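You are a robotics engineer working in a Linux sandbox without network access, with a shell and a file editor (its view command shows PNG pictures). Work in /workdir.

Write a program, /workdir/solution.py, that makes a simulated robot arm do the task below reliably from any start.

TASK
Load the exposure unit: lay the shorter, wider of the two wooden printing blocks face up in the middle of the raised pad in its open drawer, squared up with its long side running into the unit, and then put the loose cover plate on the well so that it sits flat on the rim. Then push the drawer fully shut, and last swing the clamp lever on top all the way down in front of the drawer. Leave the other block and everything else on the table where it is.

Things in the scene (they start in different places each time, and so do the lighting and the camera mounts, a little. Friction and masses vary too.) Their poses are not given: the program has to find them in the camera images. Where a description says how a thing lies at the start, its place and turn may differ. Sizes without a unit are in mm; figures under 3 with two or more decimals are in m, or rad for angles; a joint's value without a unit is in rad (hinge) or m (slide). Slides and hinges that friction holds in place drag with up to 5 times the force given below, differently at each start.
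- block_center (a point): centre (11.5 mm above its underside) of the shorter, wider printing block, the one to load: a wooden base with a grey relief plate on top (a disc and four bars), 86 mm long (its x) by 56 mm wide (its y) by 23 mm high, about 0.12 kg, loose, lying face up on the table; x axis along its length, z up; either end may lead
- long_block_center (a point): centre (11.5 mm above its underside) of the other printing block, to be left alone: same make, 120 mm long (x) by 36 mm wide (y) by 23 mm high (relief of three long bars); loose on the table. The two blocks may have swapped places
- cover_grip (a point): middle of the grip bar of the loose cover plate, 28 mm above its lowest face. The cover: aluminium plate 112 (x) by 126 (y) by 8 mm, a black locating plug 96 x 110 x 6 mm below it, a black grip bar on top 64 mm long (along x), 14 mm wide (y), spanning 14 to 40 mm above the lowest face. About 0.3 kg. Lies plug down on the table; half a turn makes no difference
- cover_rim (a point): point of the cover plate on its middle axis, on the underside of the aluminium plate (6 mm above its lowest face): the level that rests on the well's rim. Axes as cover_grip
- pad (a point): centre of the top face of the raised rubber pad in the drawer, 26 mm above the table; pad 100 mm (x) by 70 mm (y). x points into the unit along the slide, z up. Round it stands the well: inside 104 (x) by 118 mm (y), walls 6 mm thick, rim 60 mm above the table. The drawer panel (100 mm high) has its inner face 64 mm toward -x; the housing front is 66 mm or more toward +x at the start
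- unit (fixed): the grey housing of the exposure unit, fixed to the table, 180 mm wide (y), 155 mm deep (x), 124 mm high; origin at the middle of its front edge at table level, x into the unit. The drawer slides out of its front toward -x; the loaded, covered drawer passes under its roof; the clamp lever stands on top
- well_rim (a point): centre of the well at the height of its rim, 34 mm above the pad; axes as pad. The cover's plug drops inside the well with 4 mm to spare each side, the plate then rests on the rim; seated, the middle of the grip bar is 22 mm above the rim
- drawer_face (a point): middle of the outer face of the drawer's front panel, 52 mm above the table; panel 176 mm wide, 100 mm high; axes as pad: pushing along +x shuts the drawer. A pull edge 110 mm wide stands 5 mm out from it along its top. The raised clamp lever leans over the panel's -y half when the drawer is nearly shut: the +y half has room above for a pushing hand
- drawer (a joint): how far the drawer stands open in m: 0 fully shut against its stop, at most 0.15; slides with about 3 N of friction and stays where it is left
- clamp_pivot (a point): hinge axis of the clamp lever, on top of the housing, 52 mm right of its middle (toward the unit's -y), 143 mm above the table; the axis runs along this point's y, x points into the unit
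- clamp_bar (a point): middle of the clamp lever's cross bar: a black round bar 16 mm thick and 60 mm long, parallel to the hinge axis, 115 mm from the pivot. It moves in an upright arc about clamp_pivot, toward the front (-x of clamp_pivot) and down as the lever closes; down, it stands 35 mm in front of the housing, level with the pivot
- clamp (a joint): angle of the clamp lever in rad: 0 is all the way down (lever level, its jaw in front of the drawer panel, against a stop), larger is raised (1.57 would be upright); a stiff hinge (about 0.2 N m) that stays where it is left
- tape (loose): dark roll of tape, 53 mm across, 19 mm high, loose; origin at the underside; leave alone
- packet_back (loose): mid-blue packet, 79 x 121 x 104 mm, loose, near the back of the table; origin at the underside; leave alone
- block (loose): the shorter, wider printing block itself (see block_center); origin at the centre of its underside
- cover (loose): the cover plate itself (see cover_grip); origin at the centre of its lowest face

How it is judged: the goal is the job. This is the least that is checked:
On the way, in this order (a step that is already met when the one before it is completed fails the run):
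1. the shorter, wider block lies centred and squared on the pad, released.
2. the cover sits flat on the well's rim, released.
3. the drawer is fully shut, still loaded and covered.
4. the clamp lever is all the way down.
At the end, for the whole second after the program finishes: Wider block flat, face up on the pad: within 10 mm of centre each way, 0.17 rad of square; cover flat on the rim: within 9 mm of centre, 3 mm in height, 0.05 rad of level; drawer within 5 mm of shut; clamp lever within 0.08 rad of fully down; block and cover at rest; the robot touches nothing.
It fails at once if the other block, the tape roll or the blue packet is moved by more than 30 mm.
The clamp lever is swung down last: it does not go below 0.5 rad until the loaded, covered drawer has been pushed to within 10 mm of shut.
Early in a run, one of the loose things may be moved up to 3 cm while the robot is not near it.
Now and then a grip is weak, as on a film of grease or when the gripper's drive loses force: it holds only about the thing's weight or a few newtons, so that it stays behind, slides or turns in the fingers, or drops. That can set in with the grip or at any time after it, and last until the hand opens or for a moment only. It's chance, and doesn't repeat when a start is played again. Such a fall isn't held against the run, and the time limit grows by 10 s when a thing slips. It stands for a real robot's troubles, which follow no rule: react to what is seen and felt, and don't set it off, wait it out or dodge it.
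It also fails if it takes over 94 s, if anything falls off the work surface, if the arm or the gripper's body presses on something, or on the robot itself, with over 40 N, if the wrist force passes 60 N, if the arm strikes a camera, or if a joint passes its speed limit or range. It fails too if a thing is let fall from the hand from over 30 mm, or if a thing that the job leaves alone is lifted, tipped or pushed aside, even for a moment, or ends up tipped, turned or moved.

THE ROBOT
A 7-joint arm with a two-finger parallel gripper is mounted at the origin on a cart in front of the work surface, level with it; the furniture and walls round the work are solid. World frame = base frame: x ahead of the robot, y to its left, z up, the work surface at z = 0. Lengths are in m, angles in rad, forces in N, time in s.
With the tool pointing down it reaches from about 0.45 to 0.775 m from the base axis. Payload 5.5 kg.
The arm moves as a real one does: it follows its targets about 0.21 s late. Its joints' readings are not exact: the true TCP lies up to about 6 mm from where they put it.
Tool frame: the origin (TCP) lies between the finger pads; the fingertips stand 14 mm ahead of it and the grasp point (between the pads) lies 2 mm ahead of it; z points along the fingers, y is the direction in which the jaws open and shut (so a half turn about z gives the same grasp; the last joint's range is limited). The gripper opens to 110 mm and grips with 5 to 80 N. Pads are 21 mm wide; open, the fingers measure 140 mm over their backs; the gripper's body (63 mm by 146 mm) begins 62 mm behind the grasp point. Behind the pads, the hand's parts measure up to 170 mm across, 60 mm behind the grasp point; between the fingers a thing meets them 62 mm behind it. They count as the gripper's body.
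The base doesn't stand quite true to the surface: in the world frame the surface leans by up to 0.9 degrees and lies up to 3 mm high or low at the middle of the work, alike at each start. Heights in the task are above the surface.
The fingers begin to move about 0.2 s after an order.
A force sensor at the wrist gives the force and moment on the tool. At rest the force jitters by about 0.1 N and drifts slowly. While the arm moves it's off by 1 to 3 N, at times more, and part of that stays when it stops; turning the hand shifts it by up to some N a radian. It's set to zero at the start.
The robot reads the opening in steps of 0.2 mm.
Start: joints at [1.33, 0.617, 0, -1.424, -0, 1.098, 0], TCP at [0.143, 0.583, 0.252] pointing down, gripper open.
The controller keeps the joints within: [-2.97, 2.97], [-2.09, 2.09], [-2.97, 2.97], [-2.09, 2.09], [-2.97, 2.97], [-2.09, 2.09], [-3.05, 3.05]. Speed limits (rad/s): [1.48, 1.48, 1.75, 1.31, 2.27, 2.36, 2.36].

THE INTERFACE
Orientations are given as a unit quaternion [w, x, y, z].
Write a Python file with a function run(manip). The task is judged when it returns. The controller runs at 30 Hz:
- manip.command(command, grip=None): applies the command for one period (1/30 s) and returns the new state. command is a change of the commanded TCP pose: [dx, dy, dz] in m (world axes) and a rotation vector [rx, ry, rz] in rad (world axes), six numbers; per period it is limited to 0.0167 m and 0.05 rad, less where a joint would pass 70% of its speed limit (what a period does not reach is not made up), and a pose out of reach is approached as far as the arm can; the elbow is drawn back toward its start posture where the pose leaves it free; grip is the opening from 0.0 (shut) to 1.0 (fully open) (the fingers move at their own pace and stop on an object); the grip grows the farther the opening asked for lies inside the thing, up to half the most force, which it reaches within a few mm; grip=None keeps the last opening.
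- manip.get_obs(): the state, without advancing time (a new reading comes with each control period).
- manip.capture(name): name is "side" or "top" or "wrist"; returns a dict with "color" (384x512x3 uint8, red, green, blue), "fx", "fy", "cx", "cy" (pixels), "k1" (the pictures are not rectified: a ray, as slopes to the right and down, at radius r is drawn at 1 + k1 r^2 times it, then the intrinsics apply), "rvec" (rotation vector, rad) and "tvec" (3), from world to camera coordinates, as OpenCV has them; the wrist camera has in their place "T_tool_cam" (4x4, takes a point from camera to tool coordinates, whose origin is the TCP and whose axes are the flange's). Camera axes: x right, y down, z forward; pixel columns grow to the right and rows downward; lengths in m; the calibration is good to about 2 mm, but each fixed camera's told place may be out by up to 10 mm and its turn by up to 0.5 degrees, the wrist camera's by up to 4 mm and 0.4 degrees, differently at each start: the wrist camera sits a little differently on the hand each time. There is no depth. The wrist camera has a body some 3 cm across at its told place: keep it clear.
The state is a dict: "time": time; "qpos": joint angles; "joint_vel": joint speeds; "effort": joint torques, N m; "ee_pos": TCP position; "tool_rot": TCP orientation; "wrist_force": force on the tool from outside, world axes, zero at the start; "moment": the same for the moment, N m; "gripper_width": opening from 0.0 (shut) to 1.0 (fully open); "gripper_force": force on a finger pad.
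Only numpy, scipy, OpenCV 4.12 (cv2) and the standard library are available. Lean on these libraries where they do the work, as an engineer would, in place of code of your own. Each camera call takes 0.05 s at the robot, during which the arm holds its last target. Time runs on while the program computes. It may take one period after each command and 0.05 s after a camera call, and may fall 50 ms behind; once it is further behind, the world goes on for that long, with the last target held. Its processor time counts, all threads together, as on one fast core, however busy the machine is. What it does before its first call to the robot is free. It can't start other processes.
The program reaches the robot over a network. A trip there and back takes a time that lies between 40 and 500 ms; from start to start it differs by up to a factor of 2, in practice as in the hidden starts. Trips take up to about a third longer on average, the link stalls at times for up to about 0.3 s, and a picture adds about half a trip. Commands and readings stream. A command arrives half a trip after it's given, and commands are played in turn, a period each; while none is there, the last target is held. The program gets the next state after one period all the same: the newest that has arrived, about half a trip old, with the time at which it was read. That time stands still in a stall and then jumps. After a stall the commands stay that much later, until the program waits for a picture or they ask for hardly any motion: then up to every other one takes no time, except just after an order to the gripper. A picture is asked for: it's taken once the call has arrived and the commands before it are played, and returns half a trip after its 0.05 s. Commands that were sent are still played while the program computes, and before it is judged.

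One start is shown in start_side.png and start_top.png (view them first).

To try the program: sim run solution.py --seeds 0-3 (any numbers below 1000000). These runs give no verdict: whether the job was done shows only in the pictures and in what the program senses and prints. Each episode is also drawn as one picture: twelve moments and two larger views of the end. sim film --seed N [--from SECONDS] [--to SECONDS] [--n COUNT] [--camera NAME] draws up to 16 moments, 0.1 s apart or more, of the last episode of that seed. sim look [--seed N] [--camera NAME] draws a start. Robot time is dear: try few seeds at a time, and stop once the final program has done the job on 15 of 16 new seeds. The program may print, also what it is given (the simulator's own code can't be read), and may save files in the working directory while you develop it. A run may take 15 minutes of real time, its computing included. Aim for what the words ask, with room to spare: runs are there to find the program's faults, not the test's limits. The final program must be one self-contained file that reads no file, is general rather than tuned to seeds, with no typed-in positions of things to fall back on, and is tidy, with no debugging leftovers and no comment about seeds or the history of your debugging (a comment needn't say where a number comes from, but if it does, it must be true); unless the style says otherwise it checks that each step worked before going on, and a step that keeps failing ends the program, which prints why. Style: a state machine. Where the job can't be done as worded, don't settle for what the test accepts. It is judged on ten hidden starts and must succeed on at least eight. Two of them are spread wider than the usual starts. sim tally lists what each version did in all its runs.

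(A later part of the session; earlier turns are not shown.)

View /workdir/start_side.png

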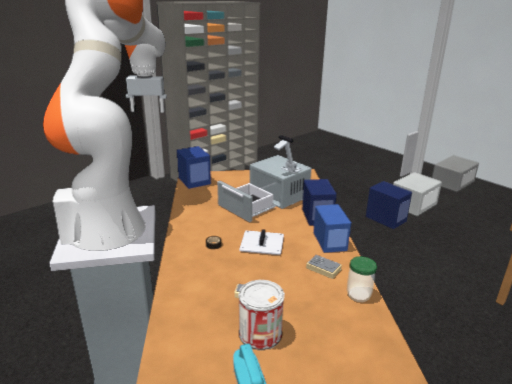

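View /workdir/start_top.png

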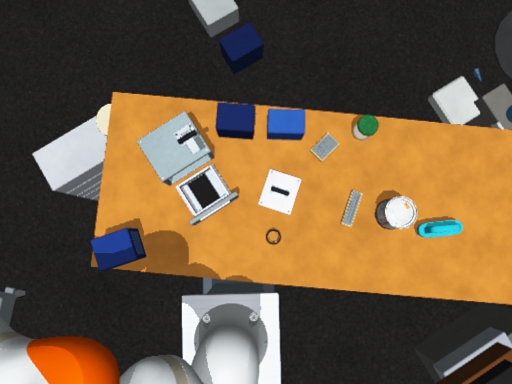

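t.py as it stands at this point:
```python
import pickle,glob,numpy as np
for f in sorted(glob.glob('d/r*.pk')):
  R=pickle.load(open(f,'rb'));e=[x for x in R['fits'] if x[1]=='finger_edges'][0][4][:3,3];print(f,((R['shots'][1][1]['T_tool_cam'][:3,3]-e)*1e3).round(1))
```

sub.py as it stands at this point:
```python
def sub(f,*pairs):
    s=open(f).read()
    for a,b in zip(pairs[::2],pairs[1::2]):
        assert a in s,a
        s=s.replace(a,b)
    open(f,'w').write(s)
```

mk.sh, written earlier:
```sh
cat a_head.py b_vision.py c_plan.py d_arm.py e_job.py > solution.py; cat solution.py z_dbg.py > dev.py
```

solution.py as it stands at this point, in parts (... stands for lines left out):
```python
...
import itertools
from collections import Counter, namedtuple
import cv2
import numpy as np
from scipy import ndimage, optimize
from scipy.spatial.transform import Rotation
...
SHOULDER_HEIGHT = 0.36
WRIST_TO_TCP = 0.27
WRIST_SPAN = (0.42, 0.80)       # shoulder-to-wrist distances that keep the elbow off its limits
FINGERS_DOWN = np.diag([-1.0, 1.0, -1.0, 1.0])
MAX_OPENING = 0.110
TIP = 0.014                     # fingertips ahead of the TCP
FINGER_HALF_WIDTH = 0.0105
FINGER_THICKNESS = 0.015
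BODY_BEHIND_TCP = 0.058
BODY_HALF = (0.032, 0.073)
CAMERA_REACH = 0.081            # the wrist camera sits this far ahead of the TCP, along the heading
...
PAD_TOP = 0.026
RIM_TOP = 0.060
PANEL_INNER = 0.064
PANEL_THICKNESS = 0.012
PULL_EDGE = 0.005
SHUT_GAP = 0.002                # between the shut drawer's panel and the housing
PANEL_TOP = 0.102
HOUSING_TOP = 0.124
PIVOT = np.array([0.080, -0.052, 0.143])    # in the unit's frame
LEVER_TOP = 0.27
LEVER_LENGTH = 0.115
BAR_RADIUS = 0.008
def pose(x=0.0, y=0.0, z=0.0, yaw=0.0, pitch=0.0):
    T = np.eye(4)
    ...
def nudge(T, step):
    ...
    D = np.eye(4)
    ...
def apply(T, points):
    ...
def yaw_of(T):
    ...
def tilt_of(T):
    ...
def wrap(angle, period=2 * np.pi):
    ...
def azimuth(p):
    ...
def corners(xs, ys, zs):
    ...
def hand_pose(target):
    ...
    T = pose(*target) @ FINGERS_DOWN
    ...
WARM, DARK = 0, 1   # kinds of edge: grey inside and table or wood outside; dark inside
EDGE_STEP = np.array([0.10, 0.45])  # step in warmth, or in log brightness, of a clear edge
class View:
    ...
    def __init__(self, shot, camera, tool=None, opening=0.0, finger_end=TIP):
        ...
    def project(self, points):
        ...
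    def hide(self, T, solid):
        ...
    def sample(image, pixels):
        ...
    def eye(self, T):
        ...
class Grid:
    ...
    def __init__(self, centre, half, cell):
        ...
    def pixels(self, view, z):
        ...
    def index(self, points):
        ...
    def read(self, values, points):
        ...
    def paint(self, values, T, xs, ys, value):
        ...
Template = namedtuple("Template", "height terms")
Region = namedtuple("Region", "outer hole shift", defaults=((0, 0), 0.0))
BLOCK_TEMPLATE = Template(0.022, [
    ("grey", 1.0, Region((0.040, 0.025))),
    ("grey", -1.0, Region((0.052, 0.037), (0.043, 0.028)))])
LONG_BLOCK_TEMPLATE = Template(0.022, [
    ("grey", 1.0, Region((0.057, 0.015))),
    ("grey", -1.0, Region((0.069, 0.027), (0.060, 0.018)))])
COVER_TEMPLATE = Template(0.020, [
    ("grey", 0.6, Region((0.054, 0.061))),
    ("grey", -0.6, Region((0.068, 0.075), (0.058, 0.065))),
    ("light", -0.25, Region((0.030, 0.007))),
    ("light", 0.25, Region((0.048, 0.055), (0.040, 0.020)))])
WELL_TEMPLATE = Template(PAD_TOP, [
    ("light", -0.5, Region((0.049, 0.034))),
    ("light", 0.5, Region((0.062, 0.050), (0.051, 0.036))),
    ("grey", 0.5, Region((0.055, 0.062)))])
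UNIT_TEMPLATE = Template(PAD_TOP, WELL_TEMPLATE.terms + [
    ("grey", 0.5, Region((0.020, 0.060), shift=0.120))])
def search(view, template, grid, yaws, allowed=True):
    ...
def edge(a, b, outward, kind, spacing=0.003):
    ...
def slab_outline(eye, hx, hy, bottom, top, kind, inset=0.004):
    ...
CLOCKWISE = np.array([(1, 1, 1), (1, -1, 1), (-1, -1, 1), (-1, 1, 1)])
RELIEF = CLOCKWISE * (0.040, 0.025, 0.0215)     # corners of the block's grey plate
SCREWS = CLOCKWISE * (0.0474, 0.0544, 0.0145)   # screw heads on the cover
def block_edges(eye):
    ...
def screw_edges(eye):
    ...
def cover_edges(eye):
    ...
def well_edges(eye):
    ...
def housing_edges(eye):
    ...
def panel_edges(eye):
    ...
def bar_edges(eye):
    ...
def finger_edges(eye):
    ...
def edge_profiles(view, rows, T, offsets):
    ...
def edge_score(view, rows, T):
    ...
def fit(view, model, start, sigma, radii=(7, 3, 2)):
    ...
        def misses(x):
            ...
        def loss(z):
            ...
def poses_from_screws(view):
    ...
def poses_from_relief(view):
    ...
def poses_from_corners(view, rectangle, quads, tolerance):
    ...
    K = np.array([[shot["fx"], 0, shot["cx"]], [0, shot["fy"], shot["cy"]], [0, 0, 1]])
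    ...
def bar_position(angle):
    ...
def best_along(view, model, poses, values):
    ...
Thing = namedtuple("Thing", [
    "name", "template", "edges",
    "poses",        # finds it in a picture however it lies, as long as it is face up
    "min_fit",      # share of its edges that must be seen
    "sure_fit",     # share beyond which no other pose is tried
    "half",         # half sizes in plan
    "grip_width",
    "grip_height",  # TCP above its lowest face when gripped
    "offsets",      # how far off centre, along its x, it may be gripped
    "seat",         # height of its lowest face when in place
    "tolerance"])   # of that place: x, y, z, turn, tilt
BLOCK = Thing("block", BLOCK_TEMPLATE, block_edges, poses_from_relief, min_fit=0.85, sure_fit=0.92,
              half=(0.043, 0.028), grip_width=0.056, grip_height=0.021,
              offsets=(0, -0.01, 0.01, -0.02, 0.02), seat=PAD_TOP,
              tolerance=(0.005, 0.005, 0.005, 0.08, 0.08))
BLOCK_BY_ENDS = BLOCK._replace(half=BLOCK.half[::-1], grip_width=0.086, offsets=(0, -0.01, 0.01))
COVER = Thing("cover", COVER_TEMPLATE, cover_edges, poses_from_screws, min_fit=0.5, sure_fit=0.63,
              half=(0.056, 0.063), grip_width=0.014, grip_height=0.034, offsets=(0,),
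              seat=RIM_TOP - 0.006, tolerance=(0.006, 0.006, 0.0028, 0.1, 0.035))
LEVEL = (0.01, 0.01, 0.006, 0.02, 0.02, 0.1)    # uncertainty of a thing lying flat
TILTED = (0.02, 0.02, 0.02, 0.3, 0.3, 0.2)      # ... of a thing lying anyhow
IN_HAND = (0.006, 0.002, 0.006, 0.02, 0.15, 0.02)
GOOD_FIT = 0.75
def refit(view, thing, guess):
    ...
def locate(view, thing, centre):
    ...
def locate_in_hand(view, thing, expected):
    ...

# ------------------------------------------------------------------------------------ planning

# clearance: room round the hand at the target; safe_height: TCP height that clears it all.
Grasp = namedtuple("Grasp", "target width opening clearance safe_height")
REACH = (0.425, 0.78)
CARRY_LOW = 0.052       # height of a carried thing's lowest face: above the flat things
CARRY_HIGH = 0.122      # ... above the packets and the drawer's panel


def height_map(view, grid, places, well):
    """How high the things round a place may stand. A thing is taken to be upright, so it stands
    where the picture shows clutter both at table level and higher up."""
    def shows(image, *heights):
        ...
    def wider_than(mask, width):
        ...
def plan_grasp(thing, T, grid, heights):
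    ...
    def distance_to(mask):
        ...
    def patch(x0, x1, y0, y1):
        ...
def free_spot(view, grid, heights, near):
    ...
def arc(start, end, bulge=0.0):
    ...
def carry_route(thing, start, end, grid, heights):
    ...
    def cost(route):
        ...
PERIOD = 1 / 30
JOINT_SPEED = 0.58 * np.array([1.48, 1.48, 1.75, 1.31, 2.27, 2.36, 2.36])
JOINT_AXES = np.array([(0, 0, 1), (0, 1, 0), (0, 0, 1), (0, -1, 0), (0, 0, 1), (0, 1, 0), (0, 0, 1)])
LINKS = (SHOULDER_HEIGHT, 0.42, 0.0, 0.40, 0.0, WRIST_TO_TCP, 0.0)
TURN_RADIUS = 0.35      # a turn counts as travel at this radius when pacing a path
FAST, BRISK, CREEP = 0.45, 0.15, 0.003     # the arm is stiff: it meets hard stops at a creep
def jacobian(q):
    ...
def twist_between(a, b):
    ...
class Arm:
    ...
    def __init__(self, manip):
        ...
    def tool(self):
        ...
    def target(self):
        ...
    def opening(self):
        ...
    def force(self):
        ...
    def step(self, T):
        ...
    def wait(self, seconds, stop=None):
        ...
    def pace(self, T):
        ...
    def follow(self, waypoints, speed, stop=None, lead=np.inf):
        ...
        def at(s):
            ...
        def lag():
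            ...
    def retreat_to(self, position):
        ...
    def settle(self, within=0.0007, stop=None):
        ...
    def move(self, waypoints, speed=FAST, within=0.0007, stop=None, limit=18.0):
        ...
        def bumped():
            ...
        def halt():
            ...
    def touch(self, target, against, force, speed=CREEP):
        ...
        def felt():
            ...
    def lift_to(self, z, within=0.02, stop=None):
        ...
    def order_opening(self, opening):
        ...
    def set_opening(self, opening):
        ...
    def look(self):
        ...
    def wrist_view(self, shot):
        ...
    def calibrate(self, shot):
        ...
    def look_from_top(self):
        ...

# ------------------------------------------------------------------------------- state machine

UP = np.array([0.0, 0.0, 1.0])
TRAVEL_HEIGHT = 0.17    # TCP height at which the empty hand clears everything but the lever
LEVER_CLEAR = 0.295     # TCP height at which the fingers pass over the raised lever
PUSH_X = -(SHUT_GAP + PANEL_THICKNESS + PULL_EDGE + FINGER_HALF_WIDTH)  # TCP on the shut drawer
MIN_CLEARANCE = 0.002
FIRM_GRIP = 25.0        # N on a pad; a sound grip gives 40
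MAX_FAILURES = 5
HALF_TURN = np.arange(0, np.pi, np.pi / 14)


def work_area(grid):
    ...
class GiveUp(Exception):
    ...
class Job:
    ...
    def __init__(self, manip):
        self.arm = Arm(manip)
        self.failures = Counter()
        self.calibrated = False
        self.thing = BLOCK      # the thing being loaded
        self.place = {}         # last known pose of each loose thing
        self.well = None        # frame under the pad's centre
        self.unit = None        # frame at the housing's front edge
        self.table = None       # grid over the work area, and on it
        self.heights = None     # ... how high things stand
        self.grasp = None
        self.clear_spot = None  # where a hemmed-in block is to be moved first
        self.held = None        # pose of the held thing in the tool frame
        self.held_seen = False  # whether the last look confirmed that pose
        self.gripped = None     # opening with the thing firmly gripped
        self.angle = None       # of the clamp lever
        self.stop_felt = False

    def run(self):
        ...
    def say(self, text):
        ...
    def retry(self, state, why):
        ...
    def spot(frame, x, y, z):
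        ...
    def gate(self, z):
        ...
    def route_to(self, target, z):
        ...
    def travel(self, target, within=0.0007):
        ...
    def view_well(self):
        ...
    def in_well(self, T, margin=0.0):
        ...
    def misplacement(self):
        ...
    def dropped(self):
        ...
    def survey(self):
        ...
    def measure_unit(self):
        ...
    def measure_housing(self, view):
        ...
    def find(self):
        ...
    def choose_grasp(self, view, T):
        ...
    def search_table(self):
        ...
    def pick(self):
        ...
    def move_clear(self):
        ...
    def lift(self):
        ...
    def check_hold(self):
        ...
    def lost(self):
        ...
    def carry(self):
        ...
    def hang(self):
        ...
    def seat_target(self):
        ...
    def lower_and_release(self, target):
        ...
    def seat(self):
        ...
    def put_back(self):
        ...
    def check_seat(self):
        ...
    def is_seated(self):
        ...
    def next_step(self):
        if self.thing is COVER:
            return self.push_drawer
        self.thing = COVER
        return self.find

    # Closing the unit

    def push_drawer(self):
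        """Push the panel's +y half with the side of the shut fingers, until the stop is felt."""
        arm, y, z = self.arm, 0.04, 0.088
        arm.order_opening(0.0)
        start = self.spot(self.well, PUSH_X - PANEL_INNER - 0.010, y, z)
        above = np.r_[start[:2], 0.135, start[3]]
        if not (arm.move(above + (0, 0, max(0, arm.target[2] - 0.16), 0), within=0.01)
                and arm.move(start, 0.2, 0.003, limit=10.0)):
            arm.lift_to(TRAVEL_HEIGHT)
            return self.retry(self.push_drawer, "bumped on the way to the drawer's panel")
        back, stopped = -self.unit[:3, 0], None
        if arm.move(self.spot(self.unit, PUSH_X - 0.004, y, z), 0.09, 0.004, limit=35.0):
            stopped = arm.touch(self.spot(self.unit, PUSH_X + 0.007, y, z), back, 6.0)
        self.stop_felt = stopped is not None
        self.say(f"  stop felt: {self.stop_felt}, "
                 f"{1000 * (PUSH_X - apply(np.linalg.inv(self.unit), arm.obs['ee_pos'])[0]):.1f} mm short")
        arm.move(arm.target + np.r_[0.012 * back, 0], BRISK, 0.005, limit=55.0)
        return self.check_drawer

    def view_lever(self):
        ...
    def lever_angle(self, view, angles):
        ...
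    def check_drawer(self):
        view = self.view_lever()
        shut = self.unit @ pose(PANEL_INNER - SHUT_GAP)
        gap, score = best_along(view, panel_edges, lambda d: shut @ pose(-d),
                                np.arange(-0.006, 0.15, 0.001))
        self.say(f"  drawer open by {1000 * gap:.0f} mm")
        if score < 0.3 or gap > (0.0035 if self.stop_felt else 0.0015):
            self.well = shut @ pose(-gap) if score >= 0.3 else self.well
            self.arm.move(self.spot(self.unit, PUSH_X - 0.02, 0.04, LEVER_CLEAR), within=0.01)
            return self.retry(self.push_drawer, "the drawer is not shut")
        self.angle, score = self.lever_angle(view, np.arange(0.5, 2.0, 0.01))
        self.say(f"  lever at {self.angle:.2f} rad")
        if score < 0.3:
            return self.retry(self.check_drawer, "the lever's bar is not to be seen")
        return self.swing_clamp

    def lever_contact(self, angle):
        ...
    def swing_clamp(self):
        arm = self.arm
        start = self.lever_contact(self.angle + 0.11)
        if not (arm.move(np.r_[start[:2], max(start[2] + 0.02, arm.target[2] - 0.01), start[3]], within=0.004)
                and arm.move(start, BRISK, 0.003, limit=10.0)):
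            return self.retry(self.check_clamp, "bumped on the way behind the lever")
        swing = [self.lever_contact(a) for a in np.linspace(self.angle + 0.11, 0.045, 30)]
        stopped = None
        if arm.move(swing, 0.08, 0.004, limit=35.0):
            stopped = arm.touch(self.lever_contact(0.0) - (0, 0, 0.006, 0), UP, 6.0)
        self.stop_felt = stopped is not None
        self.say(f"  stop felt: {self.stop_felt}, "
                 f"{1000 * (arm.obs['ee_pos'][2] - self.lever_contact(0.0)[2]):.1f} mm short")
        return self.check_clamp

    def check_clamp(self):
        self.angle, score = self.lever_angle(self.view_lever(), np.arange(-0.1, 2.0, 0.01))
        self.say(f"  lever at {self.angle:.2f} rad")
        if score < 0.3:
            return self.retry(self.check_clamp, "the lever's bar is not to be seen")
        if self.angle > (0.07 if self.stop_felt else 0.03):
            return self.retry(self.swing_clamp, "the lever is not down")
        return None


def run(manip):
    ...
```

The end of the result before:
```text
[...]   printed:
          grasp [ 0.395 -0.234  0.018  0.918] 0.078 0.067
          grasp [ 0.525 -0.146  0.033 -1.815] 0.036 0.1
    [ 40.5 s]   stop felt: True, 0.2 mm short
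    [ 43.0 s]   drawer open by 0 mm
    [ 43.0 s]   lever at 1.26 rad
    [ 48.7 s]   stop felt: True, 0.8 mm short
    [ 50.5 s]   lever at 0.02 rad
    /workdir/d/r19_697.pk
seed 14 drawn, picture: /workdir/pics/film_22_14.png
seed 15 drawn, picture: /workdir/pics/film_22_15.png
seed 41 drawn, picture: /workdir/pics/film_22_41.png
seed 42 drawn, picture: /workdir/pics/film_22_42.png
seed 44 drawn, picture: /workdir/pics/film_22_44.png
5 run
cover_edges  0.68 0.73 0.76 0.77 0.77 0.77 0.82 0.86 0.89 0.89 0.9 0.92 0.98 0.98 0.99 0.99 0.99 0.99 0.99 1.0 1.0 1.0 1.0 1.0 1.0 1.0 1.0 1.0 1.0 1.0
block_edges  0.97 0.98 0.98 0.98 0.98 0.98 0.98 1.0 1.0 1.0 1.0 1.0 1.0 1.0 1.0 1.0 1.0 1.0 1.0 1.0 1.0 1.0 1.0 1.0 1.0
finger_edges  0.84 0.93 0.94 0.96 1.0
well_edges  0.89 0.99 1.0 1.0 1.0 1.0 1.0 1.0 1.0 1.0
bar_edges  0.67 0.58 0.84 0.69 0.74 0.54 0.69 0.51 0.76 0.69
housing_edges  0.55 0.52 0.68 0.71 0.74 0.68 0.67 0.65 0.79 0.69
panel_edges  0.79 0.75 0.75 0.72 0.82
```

```bash
cd /workdir; cat > t.py <<'E'
import pickle,numpy as np,solution as S
R=pickle.load(open('d/r12_389.pk','rb'));f=[f for f in R['fits'] if f[0]==6][0];c=R['shots'][6][1];C=f[2];well=[f for f in R['fits'] if f[1]=='well_edges'][0][4]
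ray=lambda u,v:C[:3,:3]@[(u-c['cx'])/c['fx'],(v-c['cy'])/c['fy'],1]
d=ray(171/1.4,215/1.4);b=C[:3,3]-d*C[2,3]/d[2];e=ray(41/1.4,283/1.4);t=(b-C[:3,3])[:2]@e[:2]/(e[:2]@e[:2]);print(S.apply(np.linalg.inv(well),b),C[:3,3]+t*e,b)
E
python3 t.py; ls pics | grep -c look; for s in $(seq 48 147); do sim look --seed $s --camera top >/dev/null; done
cat > tt.py <<'E'
import solution as S,pickle,cv2,numpy as np
top=pickle.load(open('d/p1.pk','rb'))[0];rows=[];ims=[]
for seed in range(48,148):
    c=dict(top);c['color']=cv2.imread(f'pics/look_{seed+7}.png')[...,::-1].copy()
    class M:
        def get_obs(s): return dict(time=0,tool_rot=[0,1,0,0],ee_pos=[.1,.5,.2])
        def capture(s,n): return c
    sc=[];o=S.search
    def ws(*a,**k): r=o(*a,**k);sc.append(r[1]);return r
    S.search=ws;j=S.Job(M());j.survey();S.search=o;v=j.arm.look_from_top()
    P=dict(j.place,w=j.well);rows.append([seed,*sc,*[np.hypot(*P[n][:2,3]) for n in('block','cover','w')],S.wrap(S.yaw_of(j.well)-S.azimuth(j.well[:2,3]))])
    im=c['color'][...,::-1].copy()
    for n,h,z,col in(('block',(.043,.028),.02,(0,0,255)),('long block',(.06,.018),.02,(255,0,0)),('cover',(.032,.007),.03,(0,255,0)),('w',(.05,.035),.026,(255,0,255))):
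        cv2.polylines(im,[cv2.convexHull(v.project(S.apply(P[n],S.corners((-h[0],h[0]),(-h[1],h[1]),[z]))).round().astype('i'))],True,col,2)
    r=S.carry_route(S.BLOCK,np.r_[P['block'][:2,3],.07,0],j.gate(.14),j.table,j.heights)
    for p in r: cv2.circle(im,tuple(v.project(np.r_[p[:2],0]).round().astype(int).tolist()),1,(0,0,0) if p[2]<.08 else (255,255,255),-1)
    ims.append(cv2.resize(im[85:270,110:430],None,fx=.64,fy=.64,interpolation=cv2.INTER_AREA))
rows=np.array(rows);np.set_printoptions(precision=2,suppress=True);print(rows.min(0),rows.max(0),rows[rows.argmin(0),0],rows[rows.argmax(0),0],sep='\n')
cv2.imwrite('m.png',np.vstack([np.hstack(ims[i:i+10]) for i in range(0,100,10)]))
E
python3 tt.py
```

View /workdir/m.png

```text
[-0.02967949  0.13372634 -0.0012142 ] [0.37612571 0.29974933 0.1289139 ] [0.37762492 0.30179645 0.        ]
54
[48.    1.45  0.86  0.68  0.79  0.42  0.41  0.49 -0.02]
[147.     1.81   0.98   0.97   0.96   0.73   0.61   0.64   0.45]
[ 48. 135.  78.  71. 118.  75.  97.  64.  59.]
[147. 145.  63.  55.  76.  77.  83.  76. 115.]
```

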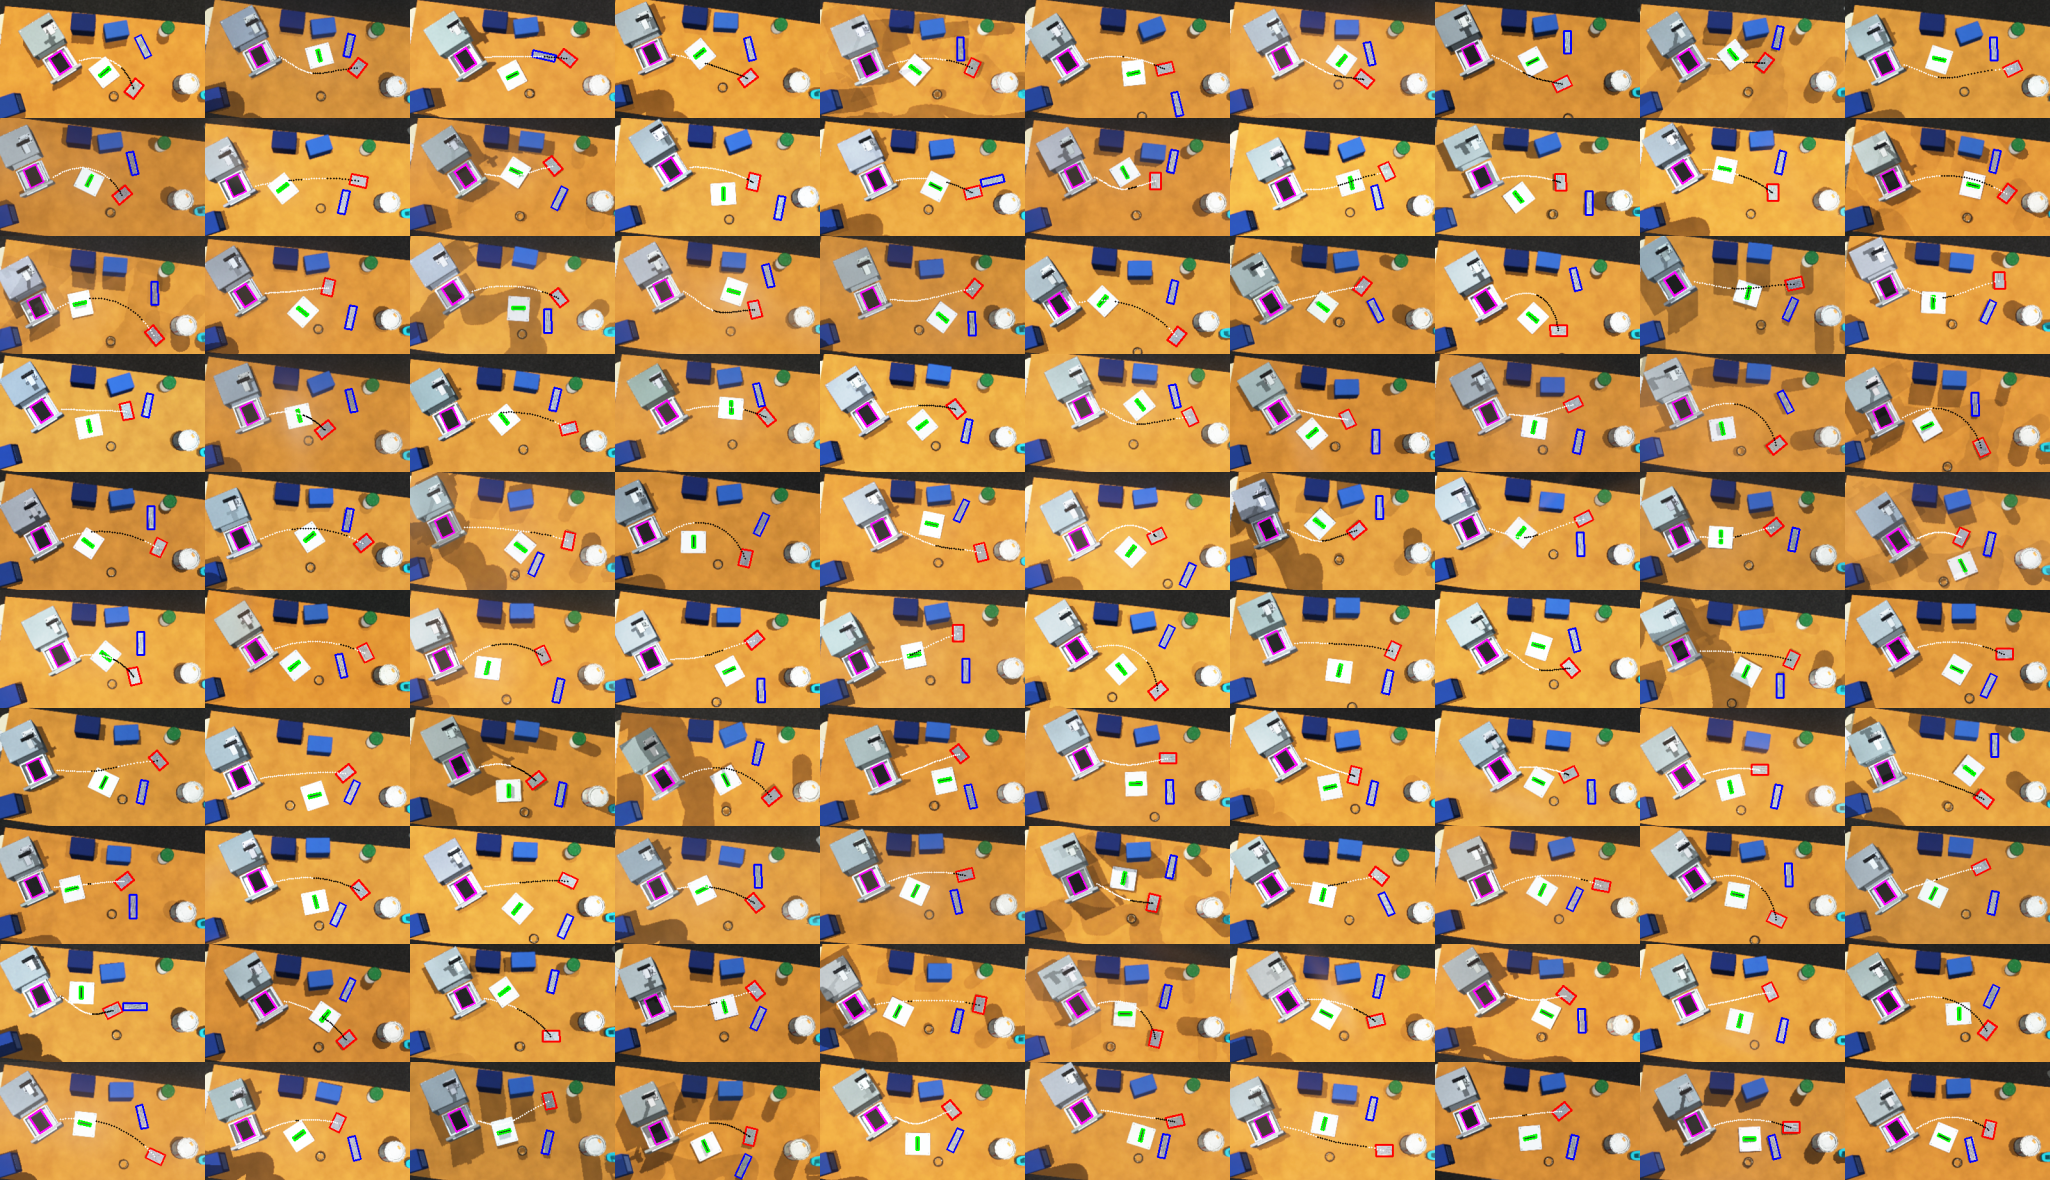

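```bash
cd /workdir; cat > t.py <<'E'
import pickle,numpy as np,solution as S
R=pickle.load(open('d/r6_53.pk','rb'));f=[f for f in R['fits'] if f[0]==5][0];c=R['shots'][5][1];C=f[2]
ray=lambda u,v:C[:3,:3]@[(u/2-c['cx'])/c['fx'],(v/2-c['cy'])/c['fy'],1]
for p,q in(((255,150),(104,125)),((670,243),(612,108))):
  d=ray(*p);b=C[:3,3]-d*C[2,3]/d[2];e=ray(*q);t=(b-C[:3,3])[:2]@e[:2]/(e[:2]@e[:2]);print(C[:3,3]+t*e,b)
E
python3 t.py; python3 - <<'E'
from sub import sub
s=open('e_job.py').read()
a=s.index('        self.stop_felt = stopped is not None');b=s.index('        arm.move(arm.target + np.r_[0.012')
s=s[:a]+'        self.note_stop(stopped, self.spot(self.unit, PUSH_X, y, z), back)\n'+s[b:]
a=s.index('        self.stop_felt = stopped is not None');b=s.index('        return self.check_clamp\n\n')
s=s[:a]+'        self.note_stop(stopped, self.lever_contact(0.0), UP)\n'+s[b:]
open('e_job.py','w').write(s)
sub('e_job.py','''    def push_drawer(self):''','''    def note_stop(self, stopped, expected, against):
        """Record whether the hand met a hard stop where the end of the travel should be."""
        short = np.inf if stopped is None else (stopped - expected[:3]) @ against
        self.stop_felt = short < 0.0035
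        self.say("  no stop felt" if stopped is None else f"  stop felt {1000 * short:.1f} mm early")

    def push_drawer(self):''','self.arm, 0.04, 0.088','self.arm, PUSH_Y, 0.088','PUSH_X - 0.02, 0.04,','PUSH_X - 0.02, PUSH_Y,','MIN_CLEARANCE = ','PUSH_Y = 0.048\nMIN_CLEARANCE = ',
'(0.0035 if self.stop_felt else 0.0015)','(0.0045 if self.stop_felt else 0.0015)','(0.07 if self.stop_felt else 0.03)','(0.11 if self.stop_felt else 0.035)',
'self.stop_felt = False\n','self.stop_felt = False  # whether the last push ended on its stop\n',
'''    def check_clamp(self):
''','''    def check_clamp(self):
        """Near 0 the picture gives the angle only roughly, so the felt stop counts for more."""
''')
E
sh mk.sh; sed -n '/^# ---.* state machine/,$p' solution.py
```

```text
[0.68080497 0.02104259 0.12182966] [0.67946068 0.02147134 0.        ]
[ 0.66393272 -0.15647184  0.04696618] [ 0.59504124 -0.18838708  0.        ]
# ------------------------------------------------------------------------------- state machine

UP = np.array([0.0, 0.0, 1.0])
TRAVEL_HEIGHT = 0.17    # TCP height at which the empty hand clears everything but the lever
LEVER_CLEAR = 0.295     # TCP height at which the fingers pass over the raised lever
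PUSH_X = -(SHUT_GAP + PANEL_THICKNESS + PULL_EDGE + FINGER_HALF_WIDTH)  # TCP on the shut drawer
PUSH_Y = 0.048
MIN_CLEARANCE = 0.002
FIRM_GRIP = 25.0        # N on a pad; a sound grip gives 40
MAX_FAILURES = 5
HALF_TURN = np.arange(0, np.pi, np.pi / 14)


def work_area(grid):
    return (grid.radius > 0.33) & (grid.radius < 0.85) & (grid.xy[..., 0] > 0.2)


class GiveUp(Exception):
    pass


class Job:
    """Each state is a method that does its step, checks it, and returns the next state."""

    def __init__(self, manip):
        self.arm = Arm(manip)
        self.failures = Counter()
        self.calibrated = False
        self.thing = BLOCK      # the thing being loaded
        self.place = {}         # last known pose of each loose thing
        self.well = None        # frame under the pad's centre
        self.unit = None        # frame at the housing's front edge
        self.table = None       # grid over the work area, and on it
        self.heights = None     # ... how high things stand
        self.grasp = None
        self.clear_spot = None  # where a hemmed-in block is to be moved first
        self.held = None        # pose of the held thing in the tool frame
        self.held_seen = False  # whether the last look confirmed that pose
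        self.gripped = None     # opening with the thing firmly gripped
        self.angle = None       # of the clamp lever
        self.stop_felt = False  # whether the last push ended on its stop

    def run(self):
        state = self.survey
        try:
            while state:
                self.say(state.__name__)
                state = state()
            self.say("done")
        except GiveUp as reason:
            self.say(f"giving up: {reason}")

    def say(self, text):
        print(f"[{self.arm.obs['time']:5.1f} s] {text}")

    def retry(self, state, why):
        """Go on with a recovery state, unless the same trouble keeps coming back."""
        self.failures[why] += 1
        if self.failures[why] >= MAX_FAILURES:
            raise GiveUp(f"{why}, {MAX_FAILURES} times")
        self.say(f"  {why}")
        return state

    # Places and routes

    @staticmethod
    def spot(frame, x, y, z):
        """Hand target at a point of the well's or the unit's frame, facing into the unit."""
        level = pose(*frame[:3, 3], yaw_of(frame))
        return np.r_[apply(level, (x, y, z)), yaw_of(frame)]

    def gate(self, z):
        """A place beside the drawer's front: ways in and out through it stay clear of the lever."""
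        return self.spot(self.well, -0.045, -0.09, z)

    def route_to(self, target, z):
        start, gate = self.arm.target, self.gate(z)
        if (azimuth(start) > azimuth(gate)) != (azimuth(target) > azimuth(gate)):
            return np.vstack([arc(start, gate), arc(gate, target)])
        return arc(start, target)

    def travel(self, target, within=0.0007):
        """Take the empty hand to a target, above everything but the lever."""
        self.arm.lift_to(TRAVEL_HEIGHT - 0.02)
        return self.arm.move(self.route_to(target, TRAVEL_HEIGHT), within=within)

    def view_well(self):
        self.travel(self.spot(self.well, -0.052, 0.0, 0.165))
        return self.arm.look()

    def in_well(self, T, margin=0.0):
        return (abs(apply(np.linalg.inv(self.well), T[:3, 3])[:2]) < 0.06 + margin).all()

    def misplacement(self):
        """The thing's offset (x, y, z), turn and tilt from where it belongs."""
        T = np.linalg.inv(self.well) @ self.place[self.thing.name]
        error = np.r_[T[:3, 3] - self.thing.seat * UP, wrap(yaw_of(T), np.pi), tilt_of(T)]
        self.say(f"  {self.thing.name} off by {np.round(error[:3] * 1000, 1)} mm, "
                 f"turn and tilt {np.round(error[3:], 3)} rad")
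        return abs(error)

    def dropped(self):
        return self.arm.opening < self.grasp.width - 0.006

    # Finding things

    def survey(self):
        view = self.arm.look_from_top()
        grid = Grid((0.5, -0.05), 0.55, 0.006)
        near = work_area(grid)
        self.well, score = search(view, UNIT_TEMPLATE, grid, np.arange(-1.5, 1.6, 0.15), allowed=near)
        if score < 1.0:
            return self.retry(self.survey, "the drawer is not to be seen from the top")
        near &= np.linalg.norm(grid.xy - self.well[:2, 3], axis=-1) > 0.1
        for name, template in [("block", BLOCK_TEMPLATE), ("cover", COVER_TEMPLATE),
                               ("long block", LONG_BLOCK_TEMPLATE)]:
            self.place[name], score = search(view, template, grid, HALF_TURN, allowed=near)
            if score < 0.5:
                return self.retry(self.survey, f"the {name} is not to be seen from the top")
        self.table, self.heights = grid, height_map(view, grid, self.place, self.well)
        return self.measure_unit

    def measure_unit(self):
        self.arm.move(arc(self.arm.target, self.spot(self.well, -0.052, 0.0, 0.18)))
        view = self.arm.look()
        self.calibrated = self.arm.calibrate(view.shot)
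        view = self.arm.wrist_view(view.shot)
        rough, _ = search(view, WELL_TEMPLATE, Grid(self.well[:2, 3], 0.13, 0.002),
                          yaw_of(self.well) + np.linspace(-0.15, 0.15, 7))
        well, quality = fit(view, well_edges, rough, LEVEL)
        if quality < GOOD_FIT:
            self.well = rough
            return self.retry(self.measure_unit, "the well's edges do not fit")
        self.well = well
        if not self.measure_housing(view):
            return self.retry(self.measure_unit, "the housing's front is not to be seen")
        return self.find

    def measure_housing(self, view):
        gap, score = best_along(view, housing_edges, lambda x: self.well @ pose(x),
                                np.arange(0.05, 0.094, 0.0005))
        if score > 0.25:
            self.unit = self.well @ pose(gap)
        return score > 0.25

    def find(self):
        """Look at the thing from above, and choose the grasp."""
        thing, guess = self.thing, self.place[self.thing.name]
        self.arm.order_opening(MAX_OPENING)
        if self.in_well(guess, 0.03):
            view = self.view_well()
        else:
            heading = azimuth(guess[:3, 3])
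            radius = np.clip(np.hypot(*guess[:2, 3]) - 0.04, REACH[0], REACH[1])
            self.travel([radius * np.cos(heading), radius * np.sin(heading), 0.21, heading], 0.002)
            view = self.arm.look()
        if not self.calibrated:
            self.calibrated = self.arm.calibrate(view.shot)
            view = self.arm.wrist_view(view.shot)
        T, quality = locate(view, thing, guess[:2, 3])
        if quality < thing.min_fit:
            return self.retry(self.search_table, f"the {thing.name} is not found lying face up")
        self.place[thing.name] = T
        if self.in_well(T) and self.is_seated():
            return self.next_step()
        self.choose_grasp(view, T)
        return self.pick

    def choose_grasp(self, view, T):
        """Grip the thing as it is to be placed, or, if a block is hemmed in, by its ends."""
        grid = Grid(T[:2, 3], 0.18, 0.002)
        heights = height_map(view, grid, self.place, self.well)
        hx, hy = np.add(self.thing.half, 0.003)
        grid.paint(heights, T, (-hx, hx), (-hy, hy), -1.0)
        self.grasp, self.clear_spot = plan_grasp(self.thing, T, grid, heights), None
        if self.thing is BLOCK and self.grasp.clearance < MIN_CLEARANCE:
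            by_ends = plan_grasp(BLOCK_BY_ENDS, T @ pose(yaw=np.pi / 2), grid, heights)
            if by_ends.clearance >= MIN_CLEARANCE:
                self.grasp, self.clear_spot = by_ends, free_spot(view, grid, heights, T[:2, 3])

    def search_table(self):
        """Swing the arm aside and look for a lost thing from the top; one that is not lying on
        the open table is looked for in the well."""
        aside = azimuth(self.well[:3, 3]) + 0.6
        self.arm.lift_to(0.25)
        self.travel([0.48 * np.cos(aside), 0.48 * np.sin(aside), 0.25, aside], 0.02)
        T, score = search(self.arm.look_from_top(), self.thing.template, self.table, HALF_TURN,
                          allowed=work_area(self.table))
        self.place[self.thing.name] = T if score > 0.68 else self.well
        return self.find

    # Loading a thing

    def pick(self):
        arm, thing, grasp = self.arm, self.thing, self.grasp
        seen = self.place[thing.name]
        arm.order_opening(MAX_OPENING if thing is COVER else grasp.opening)  # all screws in view
        above, hover = grasp.target.copy(), grasp.target.copy()
        hover[2] += 0.055
        if grasp.clearance < MIN_CLEARANCE:
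            hover[2] = max(hover[2], grasp.safe_height + 0.01)
        above[2] = max(0.15, hover[2] + 0.015)
        if not arm.move(np.vstack([arc(arm.target, above), hover])):
            return self.retry(self.find, f"bumped on the way to the {thing.name}")
        T, quality = refit(arm.look(), thing, seen)
        if quality < thing.min_fit or np.linalg.norm((T - seen)[:3, 3]) > 0.015:
            return self.retry(self.find, f"the {thing.name} does not look the same from close by")
        if np.cos(yaw_of(T) - yaw_of(seen)) < 0:
            T = T @ pose(yaw=np.pi)
        target = np.r_[apply(T @ np.linalg.inv(seen), grasp.target[:3]),
                       grasp.target[3] + wrap(yaw_of(T) - yaw_of(seen))]
        arm.set_opening(grasp.opening)
        tight = grasp.clearance < MIN_CLEARANCE
        near = target + (0, 0, max(0.0, grasp.safe_height - target[2]) if tight else 0.0, 0)
        if not arm.move([np.r_[target[:2], hover[2] - 0.01, target[3]], near], BRISK, 0.001, limit=9.0):
            return self.retry(self.find, f"bumped on the way down to the {thing.name}")
        if tight:
            arm.touch(target, UP, 3.0)
        if np.cos(yaw_of(T) - target[3]) < 0:
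            T = T @ pose(yaw=np.pi)
        self.place[thing.name] = T
        arm.set_opening(0.0)
        if abs(arm.opening - grasp.width) > 0.005:
            arm.set_opening(grasp.opening)
            return self.retry(self.find, f"the fingers did not close on the {thing.name}")
        self.gripped = arm.opening
        self.held = np.linalg.inv(arm.tool) @ T
        self.held[1, 3], self.held_seen = 0.0, True
        return self.lift if self.clear_spot is None else self.move_clear

    def move_clear(self):
        arm, z = self.arm, CARRY_HIGH + self.thing.grip_height
        over = np.r_[self.clear_spot, z, arm.target[3]]
        if not (arm.lift_to(z, 0.01, self.dropped) and arm.move(over, 0.2, 0.003, self.dropped)
                and self.lower_and_release(np.r_[over[:2], self.hang(), over[3]])):
            return self.lost()
        self.place[self.thing.name] = arm.tool @ self.held
        return self.retry(self.find, "the block had to be moved clear of its neighbours")

    def lift(self):
        arm, thing = self.arm, self.thing
        if not arm.lift_to(arm.target[2] + CARRY_LOW, 0.003, self.dropped):
            return self.lost()
        if not self.check_hold() or arm.obs["gripper_force"] < FIRM_GRIP:
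            if self.dropped():
                return self.lost()
            return self.retry(self.put_back, f"the grip on the {thing.name} is not sound")
        return self.carry

    def check_hold(self):
        """Measure how the thing sits in the hand; False if it has slid or turned."""
        view = self.arm.look()
        T, quality = locate_in_hand(view, self.thing, view.tool @ self.held)
        self.held_seen = quality > 0.8 * self.thing.min_fit
        if not self.held_seen:
            return False
        before, self.held = self.held, np.linalg.inv(view.tool) @ T
        return self.held[2, 3] - before[2, 3] < 0.006 and abs(self.held[2, 0] - before[2, 0]) < 0.1

    def lost(self):
        """The thing has left the hand: look for it below."""
        T = self.arm.tool @ self.held
        self.place[self.thing.name] = pose(T[0, 3], T[1, 3], 0.0, yaw_of(T))
        self.arm.set_opening(self.grasp.width + 0.014)
        return self.retry(self.find, f"the {self.thing.name} has dropped out of the fingers")

    def carry(self):
        arm = self.arm
        route = np.array([self.gate(0), self.spot(self.well, -0.035, -0.005, 0), self.seat_target()])
        route[:, 2] = CARRY_HIGH + self.thing.grip_height
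        if self.in_well(arm.tool, 0.03):
            route = route[-1:]
        else:
            route = np.vstack([carry_route(self.thing, arm.target, route[0], self.table, self.heights),
                               route[1:]])
        if not (arm.lift_to(route[0, 2] - 0.004, 0.01, self.dropped)
                and arm.move(route, 0.33, 0.002, self.dropped)):
            return self.lost() if self.dropped() else self.retry(self.put_back, "bumped while carrying")
        if not self.check_hold():
            if self.dropped():
                return self.lost()
            if not self.held_seen or tilt_of(self.held) > 0.4:
                return self.retry(self.put_back, f"the {self.thing.name} has turned in the fingers")
            self.say(f"  the {self.thing.name} has shifted in the fingers")
        return self.seat

    def hang(self):
        """How far the held thing's lowest edge hangs below the TCP."""
        return self.held[2, 3] + abs(self.held[2, :2]) @ self.thing.half

    def seat_target(self):
        """The hand target that has the held thing centred, squared and just touching its seat."""
        at_origin = FINGERS_DOWN @ self.held
        heading = yaw_of(self.well) - yaw_of(at_origin)
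        offset = apply(pose(yaw=heading), at_origin[:3, 3])
        seat = apply(self.well, (0, 0, self.thing.seat))
        return np.r_[seat[:2] - offset[:2], seat[2] + self.hang(), heading]

    def lower_and_release(self, target):
        """Lower the held thing until it rests, and let go. False if it dropped first. The grip
        is eased on the way down, so that the thing slides in it instead of jamming the arm."""
        arm = self.arm
        if arm.obs["gripper_force"] > FIRM_GRIP:
            arm.order_opening(self.gripped - 0.0002)
        near = target + (0, 0, 0.009 if self.held_seen else 0.025, 0)
        above = np.r_[target[:2], max(arm.target[2] - 0.01, near[2]), target[3]]
        arrived = arm.move([above, near], 0.2, 0.002, self.dropped, limit=10.0)
        if self.dropped():
            return False
        if arrived:
            arm.order_opening(self.gripped + 0.0001)
            arm.touch(target - (0, 0, 0.0015, 0), UP, 4.0, speed=0.012)
        arm.set_opening(self.grasp.width + 0.014)
        return True

    def seat(self):
        if not self.lower_and_release(self.seat_target()):
            return self.lost()
        self.place[self.thing.name] = self.well @ pose(z=self.thing.seat)
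        return self.check_seat

    def put_back(self):
        """Set a badly held thing down where it came from, to grip it afresh."""
        target = self.grasp.target.copy()
        target[2] = self.place[self.thing.name][2, 3] + self.hang()
        route = [np.r_[target[:2], self.arm.target[2], target[3]]]
        if np.linalg.norm(route[0] - self.arm.target) > 0.01:
            route[0][2] = CARRY_HIGH + self.thing.grip_height
            self.arm.lift_to(route[0][2] - 0.004, 0.01)
            route = self.route_to(route[0], route[0][2])
        if not (self.arm.move(route, 0.33, 0.003, self.dropped) and self.lower_and_release(target)):
            return self.lost()
        return self.find

    def check_seat(self):
        thing = self.thing
        self.arm.lift_to(0.135)
        self.arm.order_opening(MAX_OPENING)
        view = self.view_well()
        T, quality = refit(view, thing, self.place[thing.name])
        if quality < thing.min_fit:
            return self.retry(self.find, f"the {thing.name} is not seen in its place")
        self.place[thing.name] = T
        if thing is BLOCK:
            view.hide(T, corners((-0.044, 0.044), (-0.029, 0.029), (0, 0.023)))
            well, quality = fit(view, well_edges, self.well, LEVEL)
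            if quality > GOOD_FIT:
                self.well = well
                self.measure_housing(view)
        if not self.is_seated():
            return self.retry(self.find, f"the {thing.name} does not lie right")
        return self.next_step()

    def is_seated(self):
        return (self.misplacement() < self.thing.tolerance).all()

    def next_step(self):
        if self.thing is COVER:
            return self.push_drawer
        self.thing = COVER
        return self.find

    # Closing the unit

    def note_stop(self, stopped, expected, against):
        """Record whether the hand met a hard stop where the end of the travel should be."""
        short = np.inf if stopped is None else (stopped - expected[:3]) @ against
        self.stop_felt = short < 0.0035
        self.say("  no stop felt" if stopped is None else f"  stop felt {1000 * short:.1f} mm early")

    def push_drawer(self):
        """Push the panel's +y half with the side of the shut fingers, until the stop is felt."""
        arm, y, z = self.arm, PUSH_Y, 0.088
        arm.order_opening(0.0)
        start = self.spot(self.well, PUSH_X - PANEL_INNER - 0.010, y, z)
        above = np.r_[start[:2], 0.135, start[3]]
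        if not (arm.move(above + (0, 0, max(0, arm.target[2] - 0.16), 0), within=0.01)
                and arm.move(start, 0.2, 0.003, limit=10.0)):
            arm.lift_to(TRAVEL_HEIGHT)
            return self.retry(self.push_drawer, "bumped on the way to the drawer's panel")
        back, stopped = -self.unit[:3, 0], None
        if arm.move(self.spot(self.unit, PUSH_X - 0.004, y, z), 0.09, 0.004, limit=35.0):
            stopped = arm.touch(self.spot(self.unit, PUSH_X + 0.007, y, z), back, 6.0)
        self.note_stop(stopped, self.spot(self.unit, PUSH_X, y, z), back)
        arm.move(arm.target + np.r_[0.012 * back, 0], BRISK, 0.005, limit=55.0)
        return self.check_drawer

    def view_lever(self):
        self.arm.lift_to(0.26, 0.03)
        self.arm.move(self.spot(self.unit, 0.0, -0.02, LEVER_CLEAR + 0.01))
        return self.arm.look()

    def lever_angle(self, view, angles):
        return best_along(view, bar_edges, lambda a: self.unit @ pose(*bar_position(a)), angles)

    def check_drawer(self):
        view = self.view_lever()
        shut = self.unit @ pose(PANEL_INNER - SHUT_GAP)
        gap, score = best_along(view, panel_edges, lambda d: shut @ pose(-d),
                                np.arange(-0.006, 0.15, 0.001))
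        self.say(f"  drawer open by {1000 * gap:.0f} mm")
        if score < 0.3 or gap > (0.0045 if self.stop_felt else 0.0015):
            self.well = shut @ pose(-gap) if score >= 0.3 else self.well
            self.arm.move(self.spot(self.unit, PUSH_X - 0.02, PUSH_Y, LEVER_CLEAR), within=0.01)
            return self.retry(self.push_drawer, "the drawer is not shut")
        self.angle, score = self.lever_angle(view, np.arange(0.5, 2.0, 0.01))
        self.say(f"  lever at {self.angle:.2f} rad")
        if score < 0.3:
            return self.retry(self.check_drawer, "the lever's bar is not to be seen")
        return self.swing_clamp

    def lever_contact(self, angle):
        """The hand target that has the fingertips' edge on the lever's back, just below its bar."""
        along, normal = np.array([[-np.cos(angle), 0, np.sin(angle)], [np.sin(angle), 0, np.cos(angle)]])
        contact = PIVOT + (LEVER_LENGTH - 0.015) * along + 0.006 * normal
        return self.spot(self.unit, *(contact + (FINGER_HALF_WIDTH, 0, TIP)))

    def swing_clamp(self):
        arm = self.arm
        start = self.lever_contact(self.angle + 0.11)
        if not (arm.move(np.r_[start[:2], max(start[2] + 0.02, arm.target[2] - 0.01), start[3]], within=0.004)
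                and arm.move(start, BRISK, 0.003, limit=10.0)):
            return self.retry(self.check_clamp, "bumped on the way behind the lever")
        swing = [self.lever_contact(a) for a in np.linspace(self.angle + 0.11, 0.045, 30)]
        stopped = None
        if arm.move(swing, 0.08, 0.004, limit=35.0):
            stopped = arm.touch(self.lever_contact(0.0) - (0, 0, 0.006, 0), UP, 6.0)
        self.note_stop(stopped, self.lever_contact(0.0), UP)
        return self.check_clamp

    def check_clamp(self):
        """Near 0 the picture gives the angle only roughly, so the felt stop counts for more."""
        self.angle, score = self.lever_angle(self.view_lever(), np.arange(-0.1, 2.0, 0.01))
        self.say(f"  lever at {self.angle:.2f} rad")
        if score < 0.3:
            return self.retry(self.check_clamp, "the lever's bar is not to be seen")
        if self.angle > (0.11 if self.stop_felt else 0.035):
            return self.retry(self.swing_clamp, "the lever is not down")
        return None


def run(manip):
    Job(manip).run()
```

```bash
cd /workdir; python3 - <<'E'
from sub import sub
sub('c_plan.py','CARRY_HIGH = 0.122 ','CARRY_HIGH = 0.135 ')
sub('e_job.py','''        if not (arm.move(np.r_[start[:2], max(start[2] + 0.02, arm.target[2] - 0.01), start[3]], within=0.004)
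                and arm.move(start, BRISK, 0.003, limit=10.0)):''','''        above = np.r_[start[:2], LEVER_CLEAR, start[3]]
        if not (arm.move(above, within=0.004) and arm.move(start, BRISK, 0.003, limit=10.0)):''','LEVER_CLEAR = 0.295 ','LEVER_CLEAR = 0.298 ','LEVER_CLEAR + 0.01)','LEVER_CLEAR + 0.007)',
'''        # all screws''' if 0 else '''        arm.order_opening(MAX_OPENING if thing is COVER else grasp.opening)  # all screws in view
''','''        # Wide open, the fingers leave all the cover's screws in view.
        arm.order_opening(MAX_OPENING if thing is COVER else grasp.opening)
''')
E
sh mk.sh; python3 - <<'E'
import re,collections
s=open('solution.py').read();c=collections.Counter(re.findall(r'\w+',s))
print([n for n in re.findall(r'^\s*(?:def |class )?([A-Za-z_]+)\b(?= =|\(.*:$)',s,re.M) if c[n]==1],max(map(len,s.splitlines())),len(s.splitlines()))
E
sim run solution.py --seeds 1000-1007 > o1.txt; grep -v "\] [a-z_]*$\|printed" o1.txt; grep -c "\] done" o1.txt
```

```text
[] 107 1240
seed 1000: ran (53.1 s, 0.45 s of it while the program computed)
  peaks (forces smoothed over 0.04 s; joint_speed as a share of its limit): {'wrist_N': 25.45, 'joint_speed': 0.55}
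    [ 41.1 s]   stop felt 2.4 mm early
    [ 43.7 s]   drawer open by -1 mm
    [ 43.7 s]   lever at 1.22 rad
    [ 49.9 s]   stop felt -0.6 mm early
    [ 51.7 s]   lever at -0.01 rad
seed 1001: ran (53.58 s, 0.57 s of it while the program computed)
  peaks (forces smoothed over 0.04 s; joint_speed as a share of its limit): {'wrist_N': 29.74, 'joint_speed': 0.52}
    [ 41.9 s]   stop felt 0.0 mm early
    [ 44.5 s]   drawer open by 0 mm
    [ 44.5 s]   lever at 1.21 rad
    [ 50.3 s]   stop felt 0.8 mm early
    [ 52.1 s]   lever at 0.02 rad
seed 1002: ran (46.93 s, 0.51 s of it while the program computed)
  peaks (forces smoothed over 0.04 s; joint_speed as a share of its limit): {'wrist_N': 27.3, 'joint_speed': 0.56}
    [ 35.7 s]   stop felt 0.6 mm early
    [ 38.3 s]   drawer open by 1 mm
    [ 38.3 s]   lever at 1.31 rad
    [ 43.9 s]   stop felt 1.5 mm early
    [ 45.5 s]   lever at 0.07 rad
seed 1003: ran (50.27 s, 0.42 s of it while the program computed)
  peaks (forces smoothed over 0.04 s; joint_speed as a share of its limit): {'wrist_N': 23.29, 'joint_speed': 0.57}
    [ 38.5 s]   stop felt 1.2 mm early
    [ 41.1 s]   drawer open by 0 mm
    [ 41.1 s]   lever at 1.39 rad
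    [ 47.2 s]   stop felt -0.2 mm early
    [ 48.9 s]   lever at 0.03 rad
seed 1004: ran (51.13 s, 0.47 s of it while the program computed)
  peaks (forces smoothed over 0.04 s; joint_speed as a share of its limit): {'wrist_N': 34.79, 'joint_speed': 0.59}
    [ 39.1 s]   stop felt 0.9 mm early
    [ 41.8 s]   drawer open by 0 mm
    [ 41.8 s]   lever at 1.44 rad
    [ 48.0 s]   stop felt 0.3 mm early
    [ 49.7 s]   lever at 0.03 rad
seed 1005: ran (50.83 s, 0.52 s of it while the program computed)
  peaks (forces smoothed over 0.04 s; joint_speed as a share of its limit): {'wrist_N': 30.65, 'joint_speed': 0.6}
    [ 38.4 s]   stop felt 2.5 mm early
    [ 41.0 s]   drawer open by -1 mm
    [ 41.0 s]   lever at 1.48 rad
    [ 47.7 s]   stop felt -0.2 mm early
    [ 49.4 s]   lever at 0.01 rad
seed 1006: ran (49.09 s, 0.45 s of it while the program computed)
  peaks (forces smoothed over 0.04 s; joint_speed as a share of its limit): {'wrist_N': 21.97, 'joint_speed': 0.52}
    [ 37.5 s]   stop felt 2.2 mm early
    [ 40.0 s]   drawer open by 0 mm
    [ 40.0 s]   lever at 1.25 rad
    [ 45.9 s]   stop felt 0.0 mm early
    [ 47.7 s]   lever at 0.02 rad
seed 1007: ran (53.82 s, 0.47 s of it while the program computed)
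  peaks (forces smoothed over 0.04 s; joint_speed as a share of its limit): {'wrist_N': 20.79, 'joint_speed': 0.56}
    [ 41.9 s]   stop felt 2.3 mm early
    [ 44.5 s]   drawer open by 0 mm
    [ 44.5 s]   lever at 1.45 rad
    [ 50.6 s]   stop felt 0.4 mm early
    [ 52.4 s]   lever at 0.02 rad
seed 1000 drawn, picture: /workdir/pics/film_30_1000.png
seed 1001 drawn, picture: /workdir/pics/film_30_1001.png
seed 1002 drawn, picture: /workdir/pics/film_30_1002.png
seed 1003 drawn, picture: /workdir/pics/film_30_1003.png
seed 1004 drawn, picture: /workdir/pics/film_30_1004.png
seed 1005 drawn, picture: /workdir/pics/film_30_1005.png
seed 1006 drawn, picture: /workdir/pics/film_30_1006.png
seed 1007 drawn, picture: /workdir/pics/film_30_1007.png
8 run
8
```

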